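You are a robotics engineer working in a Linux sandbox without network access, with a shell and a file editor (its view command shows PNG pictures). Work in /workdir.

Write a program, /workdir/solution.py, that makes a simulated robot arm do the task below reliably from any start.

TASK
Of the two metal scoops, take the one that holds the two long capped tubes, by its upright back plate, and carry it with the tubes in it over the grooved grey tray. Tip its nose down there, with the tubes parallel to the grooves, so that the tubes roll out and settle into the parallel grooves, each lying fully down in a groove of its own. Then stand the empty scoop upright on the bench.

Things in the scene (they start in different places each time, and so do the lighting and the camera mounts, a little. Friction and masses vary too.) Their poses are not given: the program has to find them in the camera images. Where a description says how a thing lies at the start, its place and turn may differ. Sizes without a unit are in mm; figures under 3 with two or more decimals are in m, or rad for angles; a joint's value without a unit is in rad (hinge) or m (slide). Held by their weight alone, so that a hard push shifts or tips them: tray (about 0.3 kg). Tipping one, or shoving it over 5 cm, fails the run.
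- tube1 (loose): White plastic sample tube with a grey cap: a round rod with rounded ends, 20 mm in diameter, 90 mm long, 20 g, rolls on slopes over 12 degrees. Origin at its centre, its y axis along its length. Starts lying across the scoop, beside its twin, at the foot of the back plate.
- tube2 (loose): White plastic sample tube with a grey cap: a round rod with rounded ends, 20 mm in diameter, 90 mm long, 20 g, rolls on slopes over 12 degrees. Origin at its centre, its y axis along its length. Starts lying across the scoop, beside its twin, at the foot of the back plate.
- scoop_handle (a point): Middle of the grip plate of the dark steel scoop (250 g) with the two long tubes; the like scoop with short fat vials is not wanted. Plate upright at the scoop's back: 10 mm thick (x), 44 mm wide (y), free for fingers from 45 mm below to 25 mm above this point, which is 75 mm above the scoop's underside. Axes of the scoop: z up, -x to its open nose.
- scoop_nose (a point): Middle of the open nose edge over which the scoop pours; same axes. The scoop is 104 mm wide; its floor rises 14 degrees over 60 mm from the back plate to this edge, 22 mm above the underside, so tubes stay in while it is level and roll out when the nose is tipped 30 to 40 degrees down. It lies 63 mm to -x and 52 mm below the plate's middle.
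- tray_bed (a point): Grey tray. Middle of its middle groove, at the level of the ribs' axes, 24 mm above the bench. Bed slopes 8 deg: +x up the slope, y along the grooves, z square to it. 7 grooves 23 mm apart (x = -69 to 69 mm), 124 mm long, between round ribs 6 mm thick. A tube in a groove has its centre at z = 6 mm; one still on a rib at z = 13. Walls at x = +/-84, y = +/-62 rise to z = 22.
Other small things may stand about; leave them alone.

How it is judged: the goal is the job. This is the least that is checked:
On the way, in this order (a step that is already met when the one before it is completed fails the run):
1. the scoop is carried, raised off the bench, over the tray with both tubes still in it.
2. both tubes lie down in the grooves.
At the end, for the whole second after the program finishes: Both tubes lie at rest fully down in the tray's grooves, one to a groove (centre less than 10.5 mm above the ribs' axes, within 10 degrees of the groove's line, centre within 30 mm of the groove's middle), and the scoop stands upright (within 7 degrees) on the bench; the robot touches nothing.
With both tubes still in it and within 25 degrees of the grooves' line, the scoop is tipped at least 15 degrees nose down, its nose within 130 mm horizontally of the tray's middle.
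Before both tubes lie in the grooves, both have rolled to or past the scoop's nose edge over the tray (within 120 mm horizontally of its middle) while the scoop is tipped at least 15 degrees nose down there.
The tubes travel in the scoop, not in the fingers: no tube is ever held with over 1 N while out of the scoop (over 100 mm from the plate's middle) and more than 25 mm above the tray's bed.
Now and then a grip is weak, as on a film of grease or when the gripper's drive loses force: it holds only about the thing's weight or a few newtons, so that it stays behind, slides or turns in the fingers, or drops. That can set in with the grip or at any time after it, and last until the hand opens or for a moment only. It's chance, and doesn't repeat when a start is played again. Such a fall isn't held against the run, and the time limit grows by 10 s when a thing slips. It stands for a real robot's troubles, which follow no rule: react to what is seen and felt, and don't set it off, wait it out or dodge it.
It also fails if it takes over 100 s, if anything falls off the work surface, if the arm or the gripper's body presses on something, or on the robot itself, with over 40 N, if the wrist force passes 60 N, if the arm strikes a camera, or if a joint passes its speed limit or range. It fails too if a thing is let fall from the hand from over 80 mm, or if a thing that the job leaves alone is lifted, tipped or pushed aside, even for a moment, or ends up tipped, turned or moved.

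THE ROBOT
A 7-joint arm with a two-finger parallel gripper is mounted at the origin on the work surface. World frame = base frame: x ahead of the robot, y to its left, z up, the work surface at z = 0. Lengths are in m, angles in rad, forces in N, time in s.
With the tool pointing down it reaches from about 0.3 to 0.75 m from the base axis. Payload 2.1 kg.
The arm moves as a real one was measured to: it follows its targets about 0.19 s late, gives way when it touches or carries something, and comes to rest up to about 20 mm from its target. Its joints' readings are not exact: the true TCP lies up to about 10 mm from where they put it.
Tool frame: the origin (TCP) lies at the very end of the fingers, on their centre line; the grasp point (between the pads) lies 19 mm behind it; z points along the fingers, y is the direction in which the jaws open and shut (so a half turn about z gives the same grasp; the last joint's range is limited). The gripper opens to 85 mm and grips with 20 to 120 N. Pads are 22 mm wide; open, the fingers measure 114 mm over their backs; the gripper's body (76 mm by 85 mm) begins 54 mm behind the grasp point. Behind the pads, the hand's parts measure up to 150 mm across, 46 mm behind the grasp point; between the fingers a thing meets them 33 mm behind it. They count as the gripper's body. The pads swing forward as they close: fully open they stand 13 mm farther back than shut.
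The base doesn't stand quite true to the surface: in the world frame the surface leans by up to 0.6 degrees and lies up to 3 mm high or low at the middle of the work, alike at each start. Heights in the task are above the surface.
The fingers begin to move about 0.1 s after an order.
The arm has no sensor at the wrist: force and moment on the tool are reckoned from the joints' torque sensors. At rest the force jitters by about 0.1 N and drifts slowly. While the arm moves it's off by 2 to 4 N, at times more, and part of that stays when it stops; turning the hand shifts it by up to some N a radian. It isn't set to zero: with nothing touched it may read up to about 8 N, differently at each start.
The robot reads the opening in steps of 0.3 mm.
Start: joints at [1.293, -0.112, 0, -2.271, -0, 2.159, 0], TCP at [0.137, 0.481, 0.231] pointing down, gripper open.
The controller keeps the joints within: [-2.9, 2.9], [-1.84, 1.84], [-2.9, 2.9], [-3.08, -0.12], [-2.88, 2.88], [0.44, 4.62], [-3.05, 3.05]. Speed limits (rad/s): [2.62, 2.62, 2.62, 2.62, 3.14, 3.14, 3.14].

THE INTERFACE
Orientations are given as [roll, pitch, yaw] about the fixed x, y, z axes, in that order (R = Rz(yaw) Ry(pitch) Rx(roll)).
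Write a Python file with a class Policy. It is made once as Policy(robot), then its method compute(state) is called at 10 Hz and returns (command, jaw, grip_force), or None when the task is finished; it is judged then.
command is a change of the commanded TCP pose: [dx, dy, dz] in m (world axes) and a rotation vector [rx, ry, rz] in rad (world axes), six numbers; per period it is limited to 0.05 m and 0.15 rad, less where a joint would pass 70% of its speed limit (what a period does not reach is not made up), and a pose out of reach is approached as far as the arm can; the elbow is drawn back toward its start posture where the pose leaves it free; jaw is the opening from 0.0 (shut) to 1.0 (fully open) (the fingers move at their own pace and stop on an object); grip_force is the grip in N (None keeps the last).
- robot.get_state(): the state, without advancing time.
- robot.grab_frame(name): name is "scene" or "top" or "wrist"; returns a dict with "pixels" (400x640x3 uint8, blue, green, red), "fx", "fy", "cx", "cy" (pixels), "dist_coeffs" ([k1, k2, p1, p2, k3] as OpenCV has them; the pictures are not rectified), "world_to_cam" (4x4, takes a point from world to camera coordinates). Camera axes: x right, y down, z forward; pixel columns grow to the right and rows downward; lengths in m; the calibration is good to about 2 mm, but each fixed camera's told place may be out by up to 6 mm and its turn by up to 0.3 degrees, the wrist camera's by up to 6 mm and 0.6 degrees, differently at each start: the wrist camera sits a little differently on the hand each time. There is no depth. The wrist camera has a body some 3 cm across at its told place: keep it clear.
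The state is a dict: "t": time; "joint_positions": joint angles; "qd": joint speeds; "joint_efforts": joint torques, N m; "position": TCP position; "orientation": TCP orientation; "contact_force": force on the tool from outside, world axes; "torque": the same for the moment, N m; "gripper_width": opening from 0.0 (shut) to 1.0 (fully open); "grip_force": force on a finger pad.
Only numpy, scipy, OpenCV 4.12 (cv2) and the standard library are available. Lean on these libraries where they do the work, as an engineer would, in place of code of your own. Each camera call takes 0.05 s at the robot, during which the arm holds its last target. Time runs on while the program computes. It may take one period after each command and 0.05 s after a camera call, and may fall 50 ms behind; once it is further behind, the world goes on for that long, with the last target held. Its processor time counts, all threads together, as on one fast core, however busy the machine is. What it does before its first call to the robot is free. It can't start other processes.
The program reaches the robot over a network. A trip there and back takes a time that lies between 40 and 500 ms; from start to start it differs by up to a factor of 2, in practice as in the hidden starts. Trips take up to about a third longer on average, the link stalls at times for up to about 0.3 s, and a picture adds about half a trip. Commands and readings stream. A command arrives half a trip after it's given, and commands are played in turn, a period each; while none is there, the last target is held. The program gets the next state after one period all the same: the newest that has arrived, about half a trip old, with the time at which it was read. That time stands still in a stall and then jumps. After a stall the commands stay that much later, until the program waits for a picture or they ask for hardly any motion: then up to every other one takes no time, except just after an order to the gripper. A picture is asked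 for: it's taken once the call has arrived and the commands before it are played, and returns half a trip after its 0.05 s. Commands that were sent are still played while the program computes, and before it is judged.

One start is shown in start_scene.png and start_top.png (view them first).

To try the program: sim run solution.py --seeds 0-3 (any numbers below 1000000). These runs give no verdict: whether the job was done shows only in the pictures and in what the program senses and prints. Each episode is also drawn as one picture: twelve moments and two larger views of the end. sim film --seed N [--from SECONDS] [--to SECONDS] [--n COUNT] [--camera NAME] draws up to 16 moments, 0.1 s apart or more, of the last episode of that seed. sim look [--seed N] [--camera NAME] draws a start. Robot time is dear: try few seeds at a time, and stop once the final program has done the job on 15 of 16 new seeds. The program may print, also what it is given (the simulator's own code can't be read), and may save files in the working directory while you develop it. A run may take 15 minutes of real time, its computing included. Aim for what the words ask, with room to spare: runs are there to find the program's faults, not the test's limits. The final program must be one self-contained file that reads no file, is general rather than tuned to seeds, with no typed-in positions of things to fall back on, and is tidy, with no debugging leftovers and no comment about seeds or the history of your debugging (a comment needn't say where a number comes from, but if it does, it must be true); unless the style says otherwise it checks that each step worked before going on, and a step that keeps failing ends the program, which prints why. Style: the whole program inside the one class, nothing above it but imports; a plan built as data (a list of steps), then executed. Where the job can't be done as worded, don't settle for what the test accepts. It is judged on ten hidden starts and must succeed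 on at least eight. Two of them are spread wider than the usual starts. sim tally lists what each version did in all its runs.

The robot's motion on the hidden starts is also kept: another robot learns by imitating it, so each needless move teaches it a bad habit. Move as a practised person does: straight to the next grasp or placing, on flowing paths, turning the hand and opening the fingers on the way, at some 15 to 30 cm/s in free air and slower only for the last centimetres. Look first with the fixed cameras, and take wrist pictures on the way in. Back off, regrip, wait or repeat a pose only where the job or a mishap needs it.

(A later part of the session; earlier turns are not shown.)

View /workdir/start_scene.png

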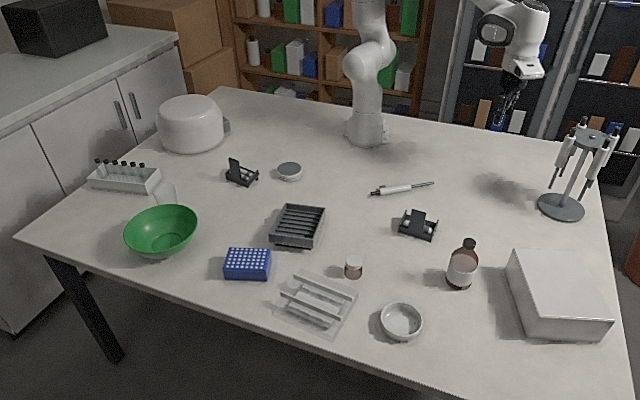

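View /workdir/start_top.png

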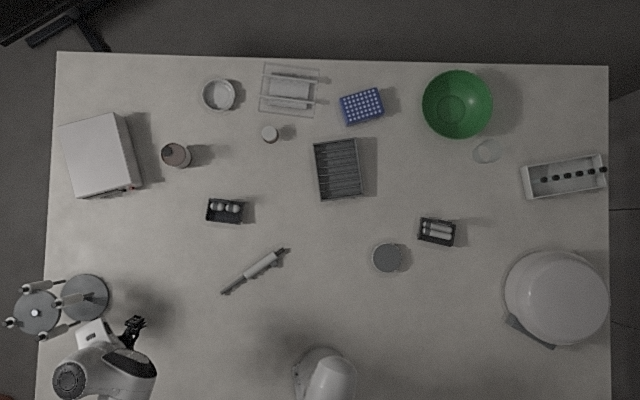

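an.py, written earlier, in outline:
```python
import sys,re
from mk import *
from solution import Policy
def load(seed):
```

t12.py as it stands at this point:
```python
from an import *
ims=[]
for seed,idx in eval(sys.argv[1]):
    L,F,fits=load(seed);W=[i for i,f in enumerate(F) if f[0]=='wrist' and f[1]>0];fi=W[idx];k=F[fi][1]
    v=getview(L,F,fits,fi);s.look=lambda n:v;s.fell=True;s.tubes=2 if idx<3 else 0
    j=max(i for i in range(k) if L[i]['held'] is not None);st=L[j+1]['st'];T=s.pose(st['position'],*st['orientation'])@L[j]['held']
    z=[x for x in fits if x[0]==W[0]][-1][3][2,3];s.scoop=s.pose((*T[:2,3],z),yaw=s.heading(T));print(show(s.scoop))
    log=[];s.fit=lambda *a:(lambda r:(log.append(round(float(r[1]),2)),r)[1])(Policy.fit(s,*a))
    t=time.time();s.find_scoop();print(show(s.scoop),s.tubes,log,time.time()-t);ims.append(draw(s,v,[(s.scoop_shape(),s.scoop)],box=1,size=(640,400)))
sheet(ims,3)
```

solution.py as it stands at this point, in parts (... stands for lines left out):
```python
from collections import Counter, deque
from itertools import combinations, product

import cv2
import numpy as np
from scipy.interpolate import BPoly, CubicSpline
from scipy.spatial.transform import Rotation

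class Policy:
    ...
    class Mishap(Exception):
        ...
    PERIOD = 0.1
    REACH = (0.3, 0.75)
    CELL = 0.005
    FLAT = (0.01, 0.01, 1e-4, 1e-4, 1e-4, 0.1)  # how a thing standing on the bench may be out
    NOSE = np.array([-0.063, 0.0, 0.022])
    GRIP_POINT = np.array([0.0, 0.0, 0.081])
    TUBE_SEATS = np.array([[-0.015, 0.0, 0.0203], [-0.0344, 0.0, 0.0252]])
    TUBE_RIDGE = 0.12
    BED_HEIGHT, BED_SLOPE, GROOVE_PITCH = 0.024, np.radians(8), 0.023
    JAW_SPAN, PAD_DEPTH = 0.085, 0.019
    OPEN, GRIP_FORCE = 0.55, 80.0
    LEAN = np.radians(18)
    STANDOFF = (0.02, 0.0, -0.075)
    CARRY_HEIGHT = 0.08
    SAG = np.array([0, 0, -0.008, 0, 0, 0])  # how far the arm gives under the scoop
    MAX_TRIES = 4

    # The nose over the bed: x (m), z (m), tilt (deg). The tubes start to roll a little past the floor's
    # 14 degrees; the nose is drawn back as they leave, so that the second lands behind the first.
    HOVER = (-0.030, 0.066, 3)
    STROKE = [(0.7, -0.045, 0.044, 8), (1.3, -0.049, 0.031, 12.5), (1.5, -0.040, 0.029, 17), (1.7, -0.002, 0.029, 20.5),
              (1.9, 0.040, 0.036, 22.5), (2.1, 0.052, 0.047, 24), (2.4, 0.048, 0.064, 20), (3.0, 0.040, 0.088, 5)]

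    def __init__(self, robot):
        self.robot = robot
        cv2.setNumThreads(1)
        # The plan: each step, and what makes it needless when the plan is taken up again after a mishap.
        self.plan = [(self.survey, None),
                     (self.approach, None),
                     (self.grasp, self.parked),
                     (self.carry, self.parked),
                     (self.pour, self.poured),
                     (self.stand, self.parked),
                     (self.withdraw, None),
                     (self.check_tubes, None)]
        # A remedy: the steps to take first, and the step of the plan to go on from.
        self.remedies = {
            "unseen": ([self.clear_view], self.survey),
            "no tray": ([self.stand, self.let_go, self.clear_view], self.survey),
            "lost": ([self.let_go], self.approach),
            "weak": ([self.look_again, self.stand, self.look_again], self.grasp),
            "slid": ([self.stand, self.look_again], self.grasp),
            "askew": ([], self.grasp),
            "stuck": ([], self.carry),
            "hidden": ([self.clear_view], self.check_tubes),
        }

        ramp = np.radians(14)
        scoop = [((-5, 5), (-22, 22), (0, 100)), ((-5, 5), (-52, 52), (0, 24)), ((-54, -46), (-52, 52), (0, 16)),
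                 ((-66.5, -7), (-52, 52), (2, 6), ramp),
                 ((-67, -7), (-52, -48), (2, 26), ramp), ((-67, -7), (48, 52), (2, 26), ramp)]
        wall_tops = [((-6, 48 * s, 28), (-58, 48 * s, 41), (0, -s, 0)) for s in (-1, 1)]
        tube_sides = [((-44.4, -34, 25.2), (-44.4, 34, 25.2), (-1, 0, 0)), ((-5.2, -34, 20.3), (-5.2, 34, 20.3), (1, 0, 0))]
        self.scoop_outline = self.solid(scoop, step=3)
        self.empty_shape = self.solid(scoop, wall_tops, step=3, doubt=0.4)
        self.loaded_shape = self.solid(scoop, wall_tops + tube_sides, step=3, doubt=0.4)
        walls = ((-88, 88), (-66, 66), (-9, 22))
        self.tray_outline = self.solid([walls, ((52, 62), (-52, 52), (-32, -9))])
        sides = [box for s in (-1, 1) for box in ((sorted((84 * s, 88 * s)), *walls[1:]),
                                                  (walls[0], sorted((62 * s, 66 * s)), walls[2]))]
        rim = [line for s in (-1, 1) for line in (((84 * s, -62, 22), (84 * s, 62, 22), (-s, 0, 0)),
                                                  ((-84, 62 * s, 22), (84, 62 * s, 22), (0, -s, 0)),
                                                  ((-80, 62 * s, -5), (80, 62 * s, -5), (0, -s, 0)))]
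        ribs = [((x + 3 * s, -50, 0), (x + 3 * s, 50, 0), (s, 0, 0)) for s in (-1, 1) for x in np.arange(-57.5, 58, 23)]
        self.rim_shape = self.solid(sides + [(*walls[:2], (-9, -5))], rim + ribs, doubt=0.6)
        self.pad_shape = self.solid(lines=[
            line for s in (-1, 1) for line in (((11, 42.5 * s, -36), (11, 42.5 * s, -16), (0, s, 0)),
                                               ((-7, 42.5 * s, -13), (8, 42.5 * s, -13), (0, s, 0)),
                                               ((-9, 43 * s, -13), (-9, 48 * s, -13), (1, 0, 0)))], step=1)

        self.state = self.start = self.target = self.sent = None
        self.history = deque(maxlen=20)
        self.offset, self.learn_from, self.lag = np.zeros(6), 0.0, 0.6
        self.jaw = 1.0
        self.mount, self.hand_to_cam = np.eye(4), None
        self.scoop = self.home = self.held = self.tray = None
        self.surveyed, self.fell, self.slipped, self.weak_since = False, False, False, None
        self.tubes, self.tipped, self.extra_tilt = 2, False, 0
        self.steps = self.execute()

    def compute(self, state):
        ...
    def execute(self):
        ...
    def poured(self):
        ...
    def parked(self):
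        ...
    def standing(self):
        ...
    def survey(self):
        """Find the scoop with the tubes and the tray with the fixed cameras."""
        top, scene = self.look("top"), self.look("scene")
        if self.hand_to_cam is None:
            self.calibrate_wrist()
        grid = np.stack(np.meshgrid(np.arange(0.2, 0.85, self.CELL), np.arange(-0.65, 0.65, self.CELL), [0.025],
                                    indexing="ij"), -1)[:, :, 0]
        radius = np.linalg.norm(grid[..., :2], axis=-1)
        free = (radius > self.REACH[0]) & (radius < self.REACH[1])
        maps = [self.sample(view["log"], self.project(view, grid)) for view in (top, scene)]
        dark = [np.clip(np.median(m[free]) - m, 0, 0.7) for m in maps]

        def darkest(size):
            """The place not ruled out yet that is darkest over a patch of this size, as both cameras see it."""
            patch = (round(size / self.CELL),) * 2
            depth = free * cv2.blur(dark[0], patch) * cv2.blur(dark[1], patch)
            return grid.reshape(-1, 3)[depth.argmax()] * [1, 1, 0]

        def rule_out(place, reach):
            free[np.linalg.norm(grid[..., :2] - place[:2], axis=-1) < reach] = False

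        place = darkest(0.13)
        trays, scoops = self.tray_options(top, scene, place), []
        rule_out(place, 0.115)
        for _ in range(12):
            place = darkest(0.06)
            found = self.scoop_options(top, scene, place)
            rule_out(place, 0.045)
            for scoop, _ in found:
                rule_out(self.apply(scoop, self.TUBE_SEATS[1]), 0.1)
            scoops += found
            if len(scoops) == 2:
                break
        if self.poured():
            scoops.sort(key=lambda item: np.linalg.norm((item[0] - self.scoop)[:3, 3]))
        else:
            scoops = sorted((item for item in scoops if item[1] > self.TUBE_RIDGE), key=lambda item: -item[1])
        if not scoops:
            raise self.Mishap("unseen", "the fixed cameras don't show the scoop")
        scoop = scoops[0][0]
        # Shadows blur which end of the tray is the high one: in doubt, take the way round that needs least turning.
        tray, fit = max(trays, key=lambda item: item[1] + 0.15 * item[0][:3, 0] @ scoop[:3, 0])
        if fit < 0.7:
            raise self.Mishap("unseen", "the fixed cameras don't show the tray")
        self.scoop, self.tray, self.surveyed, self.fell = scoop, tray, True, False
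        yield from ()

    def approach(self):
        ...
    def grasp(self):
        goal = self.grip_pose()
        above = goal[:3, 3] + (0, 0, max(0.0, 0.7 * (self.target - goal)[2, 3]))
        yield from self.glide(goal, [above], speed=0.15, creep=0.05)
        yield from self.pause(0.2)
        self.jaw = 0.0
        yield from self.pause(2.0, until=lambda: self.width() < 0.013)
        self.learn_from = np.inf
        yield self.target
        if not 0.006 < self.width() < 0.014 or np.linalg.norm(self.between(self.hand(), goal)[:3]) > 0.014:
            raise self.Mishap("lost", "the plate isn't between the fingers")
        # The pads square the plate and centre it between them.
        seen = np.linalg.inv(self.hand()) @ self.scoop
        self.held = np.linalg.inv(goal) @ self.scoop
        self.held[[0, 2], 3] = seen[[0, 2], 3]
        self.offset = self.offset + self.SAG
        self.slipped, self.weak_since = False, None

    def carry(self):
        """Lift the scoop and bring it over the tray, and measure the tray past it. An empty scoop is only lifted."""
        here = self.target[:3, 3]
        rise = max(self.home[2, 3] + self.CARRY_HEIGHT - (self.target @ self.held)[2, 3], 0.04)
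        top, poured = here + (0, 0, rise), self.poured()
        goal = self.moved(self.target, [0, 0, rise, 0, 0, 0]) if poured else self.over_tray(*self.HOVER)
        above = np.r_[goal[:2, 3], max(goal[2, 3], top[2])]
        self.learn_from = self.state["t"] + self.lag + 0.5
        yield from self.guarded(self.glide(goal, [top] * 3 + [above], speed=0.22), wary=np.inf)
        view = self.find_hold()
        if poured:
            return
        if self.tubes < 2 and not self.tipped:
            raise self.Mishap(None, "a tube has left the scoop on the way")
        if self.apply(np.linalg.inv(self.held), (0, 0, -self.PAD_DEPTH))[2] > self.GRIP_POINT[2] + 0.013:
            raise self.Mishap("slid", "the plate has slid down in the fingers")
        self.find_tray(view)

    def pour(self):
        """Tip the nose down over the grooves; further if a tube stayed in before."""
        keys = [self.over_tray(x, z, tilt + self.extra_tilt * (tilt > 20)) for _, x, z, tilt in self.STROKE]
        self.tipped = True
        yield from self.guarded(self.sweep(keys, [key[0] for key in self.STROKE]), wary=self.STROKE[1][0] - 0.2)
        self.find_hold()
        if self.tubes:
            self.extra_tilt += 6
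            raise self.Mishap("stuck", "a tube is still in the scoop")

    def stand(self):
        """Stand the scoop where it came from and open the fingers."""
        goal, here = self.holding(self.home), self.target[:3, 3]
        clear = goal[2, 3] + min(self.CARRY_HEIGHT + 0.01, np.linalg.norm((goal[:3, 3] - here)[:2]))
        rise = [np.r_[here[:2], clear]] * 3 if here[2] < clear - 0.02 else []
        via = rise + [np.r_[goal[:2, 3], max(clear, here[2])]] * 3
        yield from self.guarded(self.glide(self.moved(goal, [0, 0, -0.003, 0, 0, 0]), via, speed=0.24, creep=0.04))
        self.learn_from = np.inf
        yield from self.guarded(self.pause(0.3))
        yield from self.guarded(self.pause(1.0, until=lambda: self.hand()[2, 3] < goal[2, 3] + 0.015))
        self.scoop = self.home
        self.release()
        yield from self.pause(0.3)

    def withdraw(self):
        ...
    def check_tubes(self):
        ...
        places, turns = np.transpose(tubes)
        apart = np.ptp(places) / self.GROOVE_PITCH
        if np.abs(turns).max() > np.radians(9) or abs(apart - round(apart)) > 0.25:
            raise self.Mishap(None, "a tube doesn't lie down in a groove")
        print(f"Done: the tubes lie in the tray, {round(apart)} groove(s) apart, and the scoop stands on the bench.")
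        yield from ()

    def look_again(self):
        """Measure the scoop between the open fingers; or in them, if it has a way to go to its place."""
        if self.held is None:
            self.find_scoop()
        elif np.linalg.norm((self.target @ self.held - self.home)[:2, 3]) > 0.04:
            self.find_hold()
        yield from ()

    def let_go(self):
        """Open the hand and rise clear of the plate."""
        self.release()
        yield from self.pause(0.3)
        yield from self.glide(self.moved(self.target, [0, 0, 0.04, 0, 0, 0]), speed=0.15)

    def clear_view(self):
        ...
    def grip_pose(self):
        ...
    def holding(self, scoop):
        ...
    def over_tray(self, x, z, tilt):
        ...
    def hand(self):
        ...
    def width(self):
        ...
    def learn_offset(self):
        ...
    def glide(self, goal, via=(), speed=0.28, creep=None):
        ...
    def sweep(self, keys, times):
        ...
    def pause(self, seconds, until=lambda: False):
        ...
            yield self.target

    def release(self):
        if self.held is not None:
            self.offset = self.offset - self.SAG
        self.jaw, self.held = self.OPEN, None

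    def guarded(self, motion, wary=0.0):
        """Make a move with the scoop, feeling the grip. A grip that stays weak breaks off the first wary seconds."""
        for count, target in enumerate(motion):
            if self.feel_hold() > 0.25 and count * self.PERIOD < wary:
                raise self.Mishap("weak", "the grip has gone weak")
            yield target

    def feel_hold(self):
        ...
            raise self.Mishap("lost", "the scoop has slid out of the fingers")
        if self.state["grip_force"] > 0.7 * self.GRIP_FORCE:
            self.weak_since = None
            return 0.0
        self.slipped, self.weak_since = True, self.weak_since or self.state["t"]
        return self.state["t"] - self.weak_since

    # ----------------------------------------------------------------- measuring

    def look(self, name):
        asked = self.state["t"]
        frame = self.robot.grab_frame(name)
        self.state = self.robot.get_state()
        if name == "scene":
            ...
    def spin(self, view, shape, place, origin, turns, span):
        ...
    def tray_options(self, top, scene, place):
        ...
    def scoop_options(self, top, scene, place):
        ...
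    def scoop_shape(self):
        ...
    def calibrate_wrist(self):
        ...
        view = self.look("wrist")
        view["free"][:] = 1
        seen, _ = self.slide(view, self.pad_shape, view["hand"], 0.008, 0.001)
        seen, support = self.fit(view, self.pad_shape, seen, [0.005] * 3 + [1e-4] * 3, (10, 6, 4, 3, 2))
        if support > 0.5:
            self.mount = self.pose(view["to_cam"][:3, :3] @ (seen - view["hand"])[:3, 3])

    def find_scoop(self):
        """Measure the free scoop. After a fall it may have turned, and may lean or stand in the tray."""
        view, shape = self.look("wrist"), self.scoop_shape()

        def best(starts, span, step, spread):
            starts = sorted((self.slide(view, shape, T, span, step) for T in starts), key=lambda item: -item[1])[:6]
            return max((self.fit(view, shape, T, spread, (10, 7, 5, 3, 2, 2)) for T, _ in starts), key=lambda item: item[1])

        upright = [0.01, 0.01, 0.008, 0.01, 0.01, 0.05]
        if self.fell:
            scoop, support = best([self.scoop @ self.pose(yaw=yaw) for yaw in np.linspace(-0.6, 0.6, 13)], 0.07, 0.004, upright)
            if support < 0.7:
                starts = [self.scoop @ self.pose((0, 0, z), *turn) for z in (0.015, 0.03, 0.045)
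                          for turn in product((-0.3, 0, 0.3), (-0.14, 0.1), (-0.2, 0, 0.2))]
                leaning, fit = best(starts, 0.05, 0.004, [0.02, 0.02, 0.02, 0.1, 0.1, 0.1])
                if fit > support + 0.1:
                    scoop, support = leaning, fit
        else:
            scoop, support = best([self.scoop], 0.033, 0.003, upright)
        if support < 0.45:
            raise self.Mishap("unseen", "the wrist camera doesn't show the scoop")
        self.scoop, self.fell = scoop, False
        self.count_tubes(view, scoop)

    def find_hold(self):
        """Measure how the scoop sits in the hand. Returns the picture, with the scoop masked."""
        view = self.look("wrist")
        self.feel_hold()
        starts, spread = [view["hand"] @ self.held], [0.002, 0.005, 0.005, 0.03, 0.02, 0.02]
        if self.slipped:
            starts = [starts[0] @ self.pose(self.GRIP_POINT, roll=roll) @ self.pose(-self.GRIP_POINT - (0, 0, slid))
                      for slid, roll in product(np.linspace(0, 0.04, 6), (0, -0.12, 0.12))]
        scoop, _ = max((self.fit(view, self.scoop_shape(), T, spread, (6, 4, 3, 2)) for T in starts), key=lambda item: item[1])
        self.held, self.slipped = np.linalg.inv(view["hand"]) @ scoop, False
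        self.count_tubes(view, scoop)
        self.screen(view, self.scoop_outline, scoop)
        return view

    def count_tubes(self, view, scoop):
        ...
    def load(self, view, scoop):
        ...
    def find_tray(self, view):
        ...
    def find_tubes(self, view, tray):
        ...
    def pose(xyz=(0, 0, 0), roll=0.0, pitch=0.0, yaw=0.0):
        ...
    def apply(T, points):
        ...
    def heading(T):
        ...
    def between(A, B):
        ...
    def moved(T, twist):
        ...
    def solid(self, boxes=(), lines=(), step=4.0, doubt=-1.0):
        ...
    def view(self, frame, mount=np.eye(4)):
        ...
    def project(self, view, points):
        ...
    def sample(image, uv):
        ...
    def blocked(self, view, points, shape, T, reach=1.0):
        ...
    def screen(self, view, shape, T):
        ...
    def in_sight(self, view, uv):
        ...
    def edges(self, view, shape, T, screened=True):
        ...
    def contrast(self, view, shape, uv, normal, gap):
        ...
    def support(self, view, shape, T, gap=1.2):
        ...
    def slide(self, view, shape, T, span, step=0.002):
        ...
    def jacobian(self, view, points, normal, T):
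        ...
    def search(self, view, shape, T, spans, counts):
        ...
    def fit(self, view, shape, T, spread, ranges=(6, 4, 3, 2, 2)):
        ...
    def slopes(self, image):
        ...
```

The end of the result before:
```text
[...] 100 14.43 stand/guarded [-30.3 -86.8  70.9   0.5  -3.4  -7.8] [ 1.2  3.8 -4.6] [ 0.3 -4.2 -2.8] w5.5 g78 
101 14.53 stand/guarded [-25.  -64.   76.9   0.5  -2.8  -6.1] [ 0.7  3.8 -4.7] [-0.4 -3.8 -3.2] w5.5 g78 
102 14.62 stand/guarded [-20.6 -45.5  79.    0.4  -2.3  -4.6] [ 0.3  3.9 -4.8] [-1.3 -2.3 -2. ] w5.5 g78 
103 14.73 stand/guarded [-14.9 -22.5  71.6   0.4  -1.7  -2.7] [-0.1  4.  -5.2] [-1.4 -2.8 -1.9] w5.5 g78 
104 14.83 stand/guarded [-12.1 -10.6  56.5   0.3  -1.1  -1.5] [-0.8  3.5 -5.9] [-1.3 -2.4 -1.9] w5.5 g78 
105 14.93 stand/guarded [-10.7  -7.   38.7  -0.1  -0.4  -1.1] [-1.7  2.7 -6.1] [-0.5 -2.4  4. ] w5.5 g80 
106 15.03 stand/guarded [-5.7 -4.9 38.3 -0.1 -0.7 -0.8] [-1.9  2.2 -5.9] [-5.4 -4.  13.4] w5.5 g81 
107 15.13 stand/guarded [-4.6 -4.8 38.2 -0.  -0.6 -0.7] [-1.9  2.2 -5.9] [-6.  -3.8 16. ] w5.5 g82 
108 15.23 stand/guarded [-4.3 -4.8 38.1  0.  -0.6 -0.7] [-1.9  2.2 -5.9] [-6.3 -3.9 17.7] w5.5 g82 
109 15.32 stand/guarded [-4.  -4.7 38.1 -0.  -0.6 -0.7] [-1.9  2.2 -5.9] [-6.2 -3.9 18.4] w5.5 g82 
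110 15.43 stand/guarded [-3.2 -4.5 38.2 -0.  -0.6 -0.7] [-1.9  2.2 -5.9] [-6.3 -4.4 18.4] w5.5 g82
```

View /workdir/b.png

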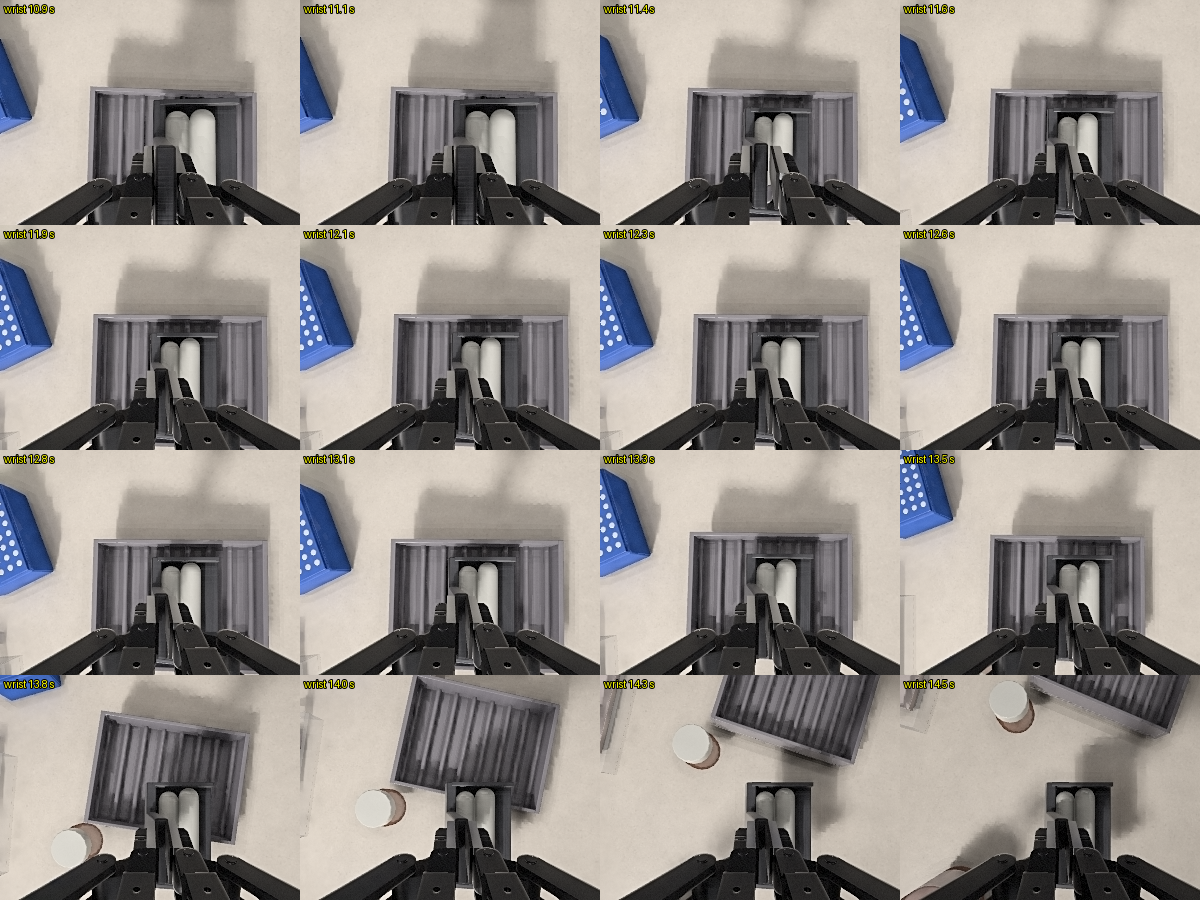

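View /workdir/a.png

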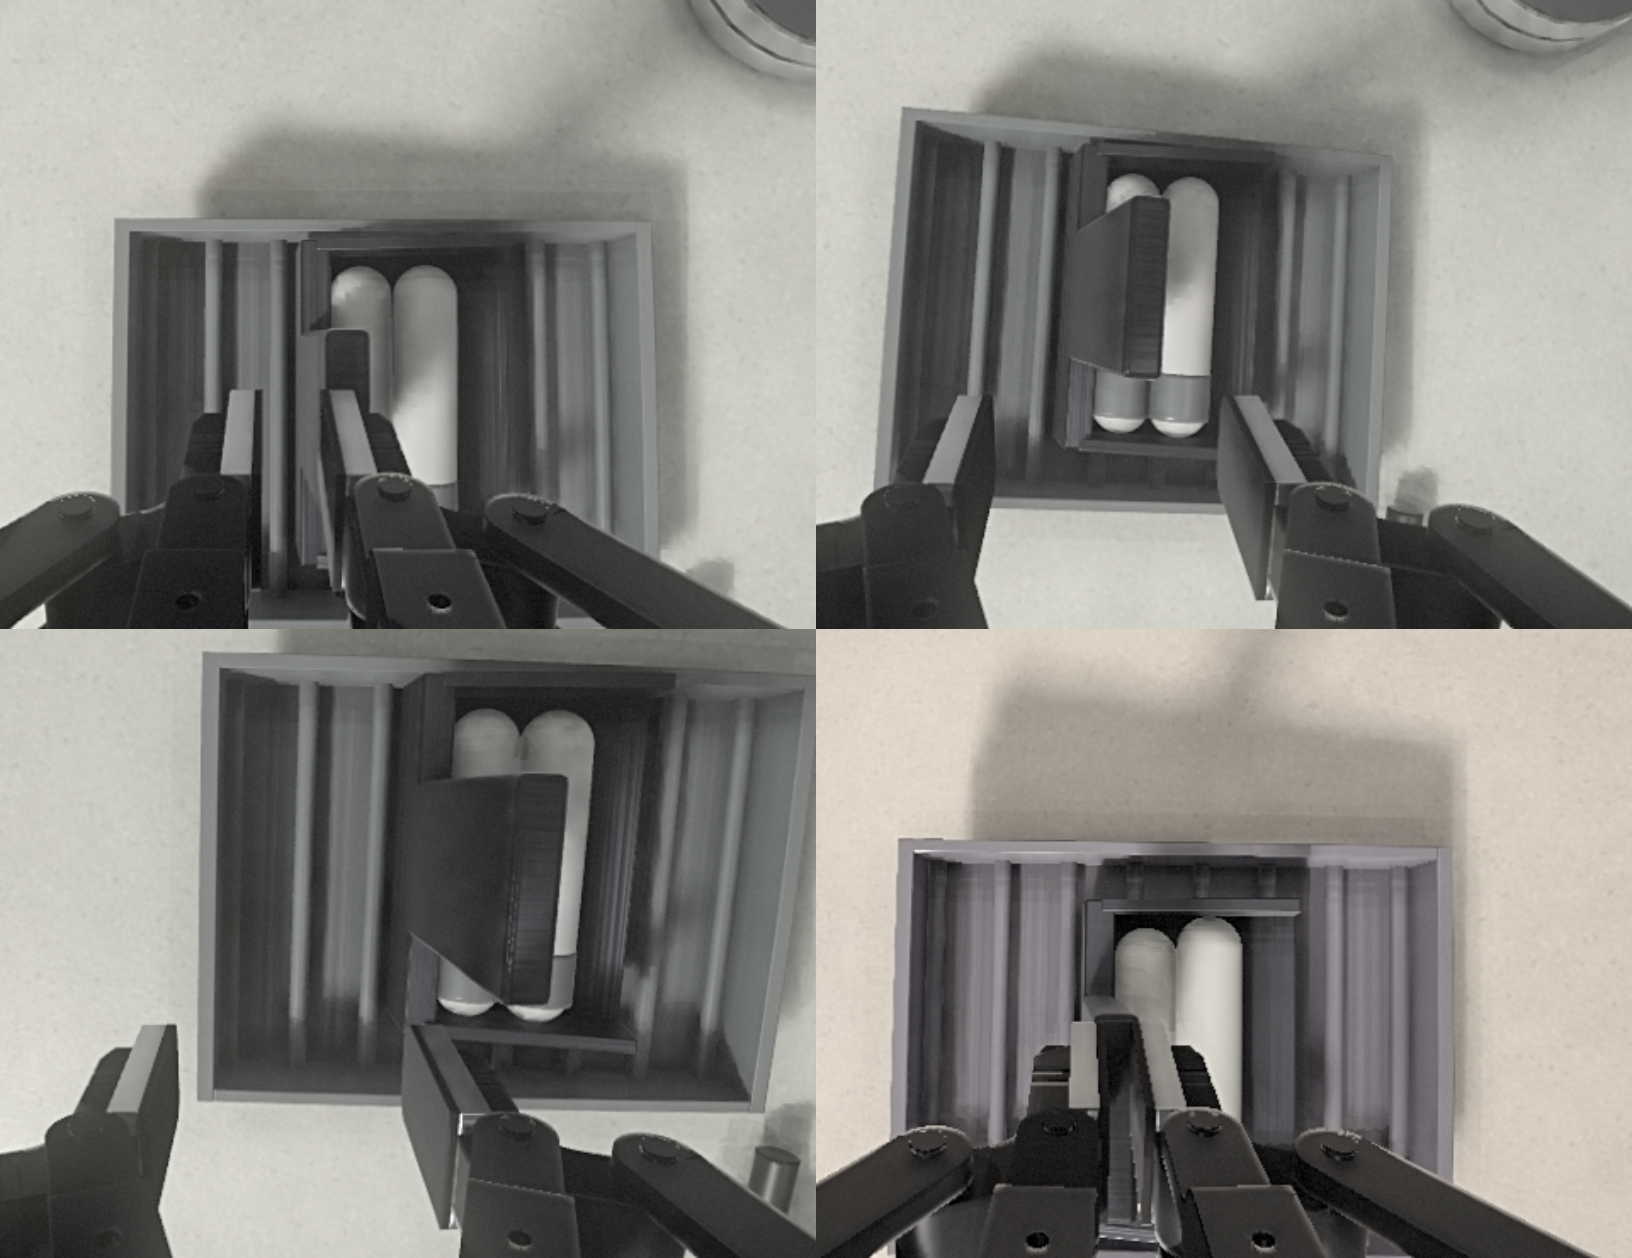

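```bash
cd /workdir && python3 - <<'E'
t=open('solution.py').read()
def rep(a,b):
    global t
    assert t.count(a)==1,a
    t=t.replace(a,b)
def block(a,b,new):
    global t
    i=t.index(a);j=t.index(b,i);t=t[:i]+new+t[j:]
rep("import combinations, product","import combinations, islice, product")
rep('''            "weak": ([self.look_again, self.stand, self.look_again], self.grasp),
            "slid": ([self.stand, self.look_again], self.grasp),
''','''            "weak": ([self.stand, self.look_again], self.grasp),
''')
rep('Mishap("slid",','Mishap("weak",')
block("        if self.poured():\n            scoops.sort","        if not scoops",'''        if self.tipped:
            scoops = [item for item in scoops if np.linalg.norm((item[0] - self.scoop)[:2, 3]) < 0.12]
        else:
            scoops = [item for item in scoops if item[1] > self.TUBE_RIDGE]
''')
rep("        scoop = scoops[0][0]\n","        scoop, _ = max(scoops, key=lambda item: item[1])\n")
rep("speed=0.22), wary=np.inf)","speed=0.22), wary=True)")
block("        self.tipped = True\n","        self.find_hold()\n        if self.tubes:",'''        stroke = self.sweep(keys, [key[0] for key in self.STROKE])
        yield from self.guarded(islice(stroke, round(self.COMMIT / self.PERIOD)), wary=True)
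        self.tipped = True
        yield from self.guarded(stroke)
''')
rep("(3.0, 0.040, 0.088, 5)]\n","(3.0, 0.040, 0.088, 5)]\n    COMMIT = 1.1  # s into the stroke after which it is not broken off\n")
block("        goal, here = self.holding(self.home), self.target[:3, 3]","        self.learn_from = np.inf\n        yield from self.guarded(self.pause(0.3))",'''        if self.slipped and np.linalg.norm((self.target @ self.held - self.home)[:2, 3]) > 0.04:
            # It may hang lower than is known: keep well above the tray, and measure it over the bench.
            here, goal = self.target[:3, 3], self.holding(self.home)
            near_tray = np.linalg.norm((here - self.tray[:3, 3])[:2]) < 0.16
            goal[2, 3] = max(here[2], goal[2, 3] + self.CARRY_HEIGHT + 0.03 * near_tray)
            yield from self.guarded(self.glide(goal, [np.r_[here[:2], goal[2, 3]]] * 4, speed=0.2))
            self.find_hold()
        goal = self.moved(self.holding(self.home), [0, 0, -0.003, 0, 0, 0])
        above = np.r_[goal[:2, 3], self.target[2, 3]]
        yield from self.guarded(self.glide(goal, [above] * 3, speed=0.24, creep=0.04))
''')
rep("goal[2, 3] + 0.015))","goal[2, 3] + 0.018))")
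block("    def look_again","    def let_go",'''    def look_again(self):
        """Measure the scoop between the open fingers."""
        self.find_scoop()
        yield from ()

''')
block("    def guarded(self","    # ----------------------------------------------------------------- measuring",'''    def guarded(self, motion, wary=False):
        """Make a move with the scoop, feeling the grip; if wary, break it off when the grip stays weak."""
        for target in motion:
            if self.feel_hold() > 0.25 and wary:
                raise self.Mishap("weak", "the grip has gone weak")
            yield target

    def feel_hold(self):
        """For how long the pads have pressed too lightly, or only on the plate's edge."""
        if self.width() < 0.005:
            self.scoop, self.fell = self.landing(self.hand() @ self.held), True
            self.release()
            raise self.Mishap("lost", "the scoop has slid out of the fingers")
        if self.state["grip_force"] > 0.7 * self.GRIP_FORCE and self.width() > 0.007:
            self.weak_since = None
            return 0.0
        self.slipped, self.weak_since = True, self.weak_since or self.state["t"]
        return self.state["t"] - self.weak_since

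    def landing(self, scoop):
        """Where a scoop that falls from this pose comes to stand: on the tray's ribs or on the bench."""
        seen = np.linalg.inv(self.tray) @ scoop
        if (np.abs(self.apply(seen, self.TUBE_SEATS[0])[:2]) < (0.09, 0.06)).all():
            return self.tray @ self.pose((np.clip(seen[0, 3], -0.02, 0.079), 0, 0.002))
        return self.pose((*scoop[:2, 3], self.home[2, 3]), yaw=self.heading(scoop))

''')
block("    def find_scoop(self):","    def find_hold",'''    def find_scoop(self):
        """Measure the free scoop with the wrist camera."""
        view, shape = self.look("wrist"), self.scoop_shape()
        span, turns, spread, least = 0.033, [0], [0.01, 0.01, 0.008, 0.01, 0.01, 0.05], 0.45
        if self.fell and self.standing():
            span, turns = 0.07, np.linspace(-0.6, 0.6, 13)
        elif self.fell:
            # In the tray it is dark on dark, but the walls leave it little room.
            self.screen(view, self.tray_walls, self.tray)
            shape = self.sunk_shape if self.tubes == 2 else shape
            span, turns, spread, least = 0.021, (-0.1, 0, 0.1), [0.005, 0.005, 0.002, 0.01, 0.03, 0.03], 0.2
        starts = [self.slide(view, shape, self.scoop @ self.pose(yaw=turn), span, 0.003) for turn in turns]
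        scoop, support = max((self.fit(view, shape, T, spread, (10, 7, 5, 3, 2, 2))
                              for T, _ in sorted(starts, key=lambda item: -item[1])[:4]), key=lambda item: item[1])
        if support < least:
            raise self.Mishap("unseen", "the wrist camera doesn't show the scoop")
        self.scoop, self.fell = scoop, False
        self.count_tubes(view, scoop)

''')
rep("np.linspace(0, 0.04, 6)","np.linspace(0, 0.048, 7)")
rep("        self.held, self.slipped = np.linalg.inv(view[\"hand\"]) @ scoop, False\n","        self.held = np.linalg.inv(view[\"hand\"]) @ scoop\n")
rep("        walls = ((-88",'''        tube_ends = [((x + 10 * np.cos(a - 0.25), s * (35 + 10 * np.sin(a - 0.25)), z),
                      (x + 10 * np.cos(a + 0.25), s * (35 + 10 * np.sin(a + 0.25)), z), (np.cos(a), s * np.sin(a), 0))
                     for x, _, z in self.TUBE_SEATS * 1000 for s in (-1, 1) for a in np.linspace(0.6, np.pi - 0.6, 5)]
        plate_top = [((-5, -22, 100), (-5, 22, 100), (1, 0, 0))]
        self.sunk_shape = self.solid(scoop, tube_sides + 3 * tube_ends + plate_top, step=3, doubt=0.0)
        walls = ((-88''')
rep("        self.rim_shape =","        self.tray_walls = self.solid([(x, y, (18, 22)) for x, y, _ in sides])\n        self.rim_shape =")
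open('solution.py','w').write(t)
E
cat > t12.py <<'E'
from an import *
import copy
ims=[]
for seed,idx,tubes in ((17,1,2),(19,3,0),(16,2,2),(16,3,2),(16,3,0),(16,4,2),(16,4,0),(18,2,2),(18,2,0)):
    L,F,fits=pickle.load(open(f'keep{seed}.pkl','rb'));W=[i for i,f in enumerate(F) if f[0]=='wrist' and f[1]>0];fi=W[idx];k=F[W[min(idx,2)] if seed==16 else fi][1]
    v=getview(L,F,fits,fi);s.look=lambda n:v;s.fell=True;s.tubes=tubes
    j=max(i for i in range(k) if L[i]['held'] is not None and (seed not in(16,18) or L[i]['st']['grip_force']>70));st=L[j+1]['st'];T=s.pose(st['position'],*st['orientation'])@L[j]['held']
    s.home=[x for x in fits if x[0]==W[0]][-1][3];s.tray=L[j]['tray'];s.scoop=s.landing(T);print(seed,show(s.scoop),end='')
    log=[];s.fit=lambda *a:(lambda r:(log.append(round(float(r[1]),2)),r)[1])(Policy.fit(s,*a))
    t=time.time()
    try:s.find_scoop()
    except s.Mishap: print('X',end='')
    print(show(s.scoop),s.tubes,log,'%.2f'%(time.time()-t));ims.append(draw(s,v,[(s.sunk_shape,s.scoop)],box=1,size=(640,400)))
sheet(ims,3)
del s.fit
for seed in [5,6,7,8,9,10,11,12,13,14,15]:
    L,F,fits=load(seed)
    for fi,(n,k,f) in enumerate(F):
        if n=='wrist' and k and L[k-1]['held'] is not None:
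            v=getview(L,F,fits,fi);s.look=lambda n:v;s.state=L[k-1]['st'];s.feel_hold=lambda:0;r=[]
            for s.slipped in(False,True):
                s.held=L[k-1]['held'];s.tubes=2;t=time.time();s.find_hold();r.append((s.apply(np.linalg.inv(s.held),(0,0,-.019))*1e3).round().tolist()+[s.tubes])
            print(seed,L[k-1]['step'][:5],r,'%.2f'%(time.time()-t))
E
python3 t12.py
```

View /workdir/a.png

```text
17 [528.51 115.31   8.11   0.     0.     3.35][516.96 146.94  -0.18  -0.24   0.49  -6.26] 1 [0.74, 0.74, 0.63, 0.76] 1.08
19 [583.92 251.92   9.75   0.     0.     1.65][573.39 240.88   4.35   0.09  -0.1   24.1 ] 0 [0.86, 0.87, 0.86, 0.36] 0.99
16 [509.06  21.    33.68   0.01  -8.01  -4.84][513.14  18.61  34.11   0.    -7.04  -5.33] 0 [0.67, 0.27, 0.44] 0.16
16 [509.06  21.    33.68   0.01  -8.01  -4.84][513.47  13.82  34.88   0.03 -13.15  -5.05] 0 [0.48, 0.41, 0.35] 0.14
16 [509.06  21.    33.68   0.01  -8.01  -4.84][513.59  12.87  33.94   0.02  -7.85  -5.23] 0 [0.6, 0.57, 0.46] 0.09
16 [509.06  21.    33.68   0.01  -8.01  -4.84][508.92  13.99  33.01   0.05  -7.99  -6.4 ] 0 [0.26, 0.41, 0.39] 0.10
16 [509.06  21.    33.68   0.01  -8.01  -4.84][530.9    4.38  33.36   0.78  -7.82  -7.69] 0 [0.33, 0.56, 0.51] 0.10
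18 [557.24  16.28  33.51   0.    -8.   -13.99][553.98   5.    33.79   0.82  -7.66 -19.32] 0 [0.34, 0.46, 0.37] 0.09
18 [557.24  16.28  33.51   0.    -8.   -13.99][554.42   5.68  33.79   0.82  -7.89 -18.92] 0 [0.44, 0.46, 0.61] 0.12
5 lift/ [[-1.0, 3.0, 82.0, 2], [0.0, 2.0, 82.0, 0]] 0.24
5 carry [[-1.0, 3.0, 81.0, 2], [-1.0, 3.0, 130.0, 0]] 0.26
5 pour/ [[-0.0, 3.0, 83.0, 0], [-1.0, 3.0, 81.0, 0]] 0.20
6 lift/ [[1.0, 3.0, 82.0, 2], [-0.0, 2.0, 121.0, 0]] 0.23
6 carry [[-0.0, 2.0, 81.0, 2], [-1.0, -2.0, 131.0, 0]] 0.25
6 pour/ [[0.0, 1.0, 83.0, 0], [0.0, -3.0, 105.0, 0]] 0.26
7 lift/ [[1.0, 3.0, 82.0, 2], [0.0, 4.0, 91.0, 0]] 0.22
7 carry [[1.0, 2.0, 83.0, 2], [0.0, 0.0, 82.0, 0]] 0.24
7 pour/ [[0.0, 2.0, 83.0, 0], [1.0, -0.0, 83.0, 0]] 0.22
8 lift/ [[1.0, 0.0, 79.0, 2], [0.0, 1.0, 78.0, 0]] 0.24
8 carry [[1.0, -0.0, 79.0, 2], [1.0, 1.0, 127.0, 0]] 0.22
8 pour/ [[1.0, -1.0, 80.0, 0], [1.0, -2.0, 128.0, 0]] 0.16
9 lift/ [[0.0, 2.0, 83.0, 2], [0.0, 2.0, 106.0, 0]] 0.26
9 carry [[0.0, 2.0, 83.0, 2], [0.0, -0.0, 91.0, 0]] 0.26
9 pour/ [[-1.0, 2.0, 83.0, 0], [0.0, 1.0, 99.0, 0]] 0.25
10 lift/ [[1.0, 1.0, 82.0, 2], [-0.0, 0.0, 82.0, 0]] 0.16
10 carry [[1.0, -0.0, 88.0, 2], [-1.0, 3.0, 82.0, 0]] 0.17
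10 pour/ [[1.0, -0.0, 88.0, 0], [1.0, -1.0, 120.0, 0]] 0.17
11 lift/ [[0.0, 1.0, 80.0, 2], [0.0, 1.0, 97.0, 0]] 0.16
11 carry [[0.0, -1.0, 83.0, 2], [-0.0, -1.0, 128.0, 0]] 0.16
11 pour/ [[-0.0, -2.0, 83.0, 0], [0.0, -4.0, 131.0, 0]] 0.16
12 lift/ [[-0.0, 5.0, 83.0, 2], [-0.0, 5.0, 83.0, 0]] 0.19
12 carry [[-0.0, 4.0, 86.0, 2], [-0.0, 2.0, 131.0, 0]] 0.21
12 pour/ [[-0.0, 4.0, 86.0, 0], [-0.0, 3.0, 86.0, 0]] 0.15
13 lift/ [[1.0, 1.0, 81.0, 2], [0.0, 3.0, 80.0, 0]] 0.29
13 carry [[-1.0, 1.0, 80.0, 2], [1.0, -1.0, 121.0, 0]] 0.28
13 pour/ [[-1.0, 1.0, 78.0, 0], [-1.0, 1.0, 80.0, 0]] 0.26
14 lift/ [[-0.0, 1.0, 76.0, 2], [0.0, 3.0, 99.0, 0]] 0.22
14 carry [[-1.0, 0.0, 74.0, 2], [-0.0, -1.0, 108.0, 0]] 0.24
14 pour/ [[-1.0, 1.0, 76.0, 0], [-1.0, 0.0, 82.0, 0]] 0.27
15 lift/ [[0.0, 4.0, 81.0, 2], [-0.0, 1.0, 81.0, 0]] 0.20
15 carry [[1.0, 4.0, 80.0, 2], [1.0, 2.0, 130.0, 0]] 0.24
15 pour/ [[1.0, 3.0, 77.0, 0], [1.0, 4.0, 104.0, 0]] 0.20
```

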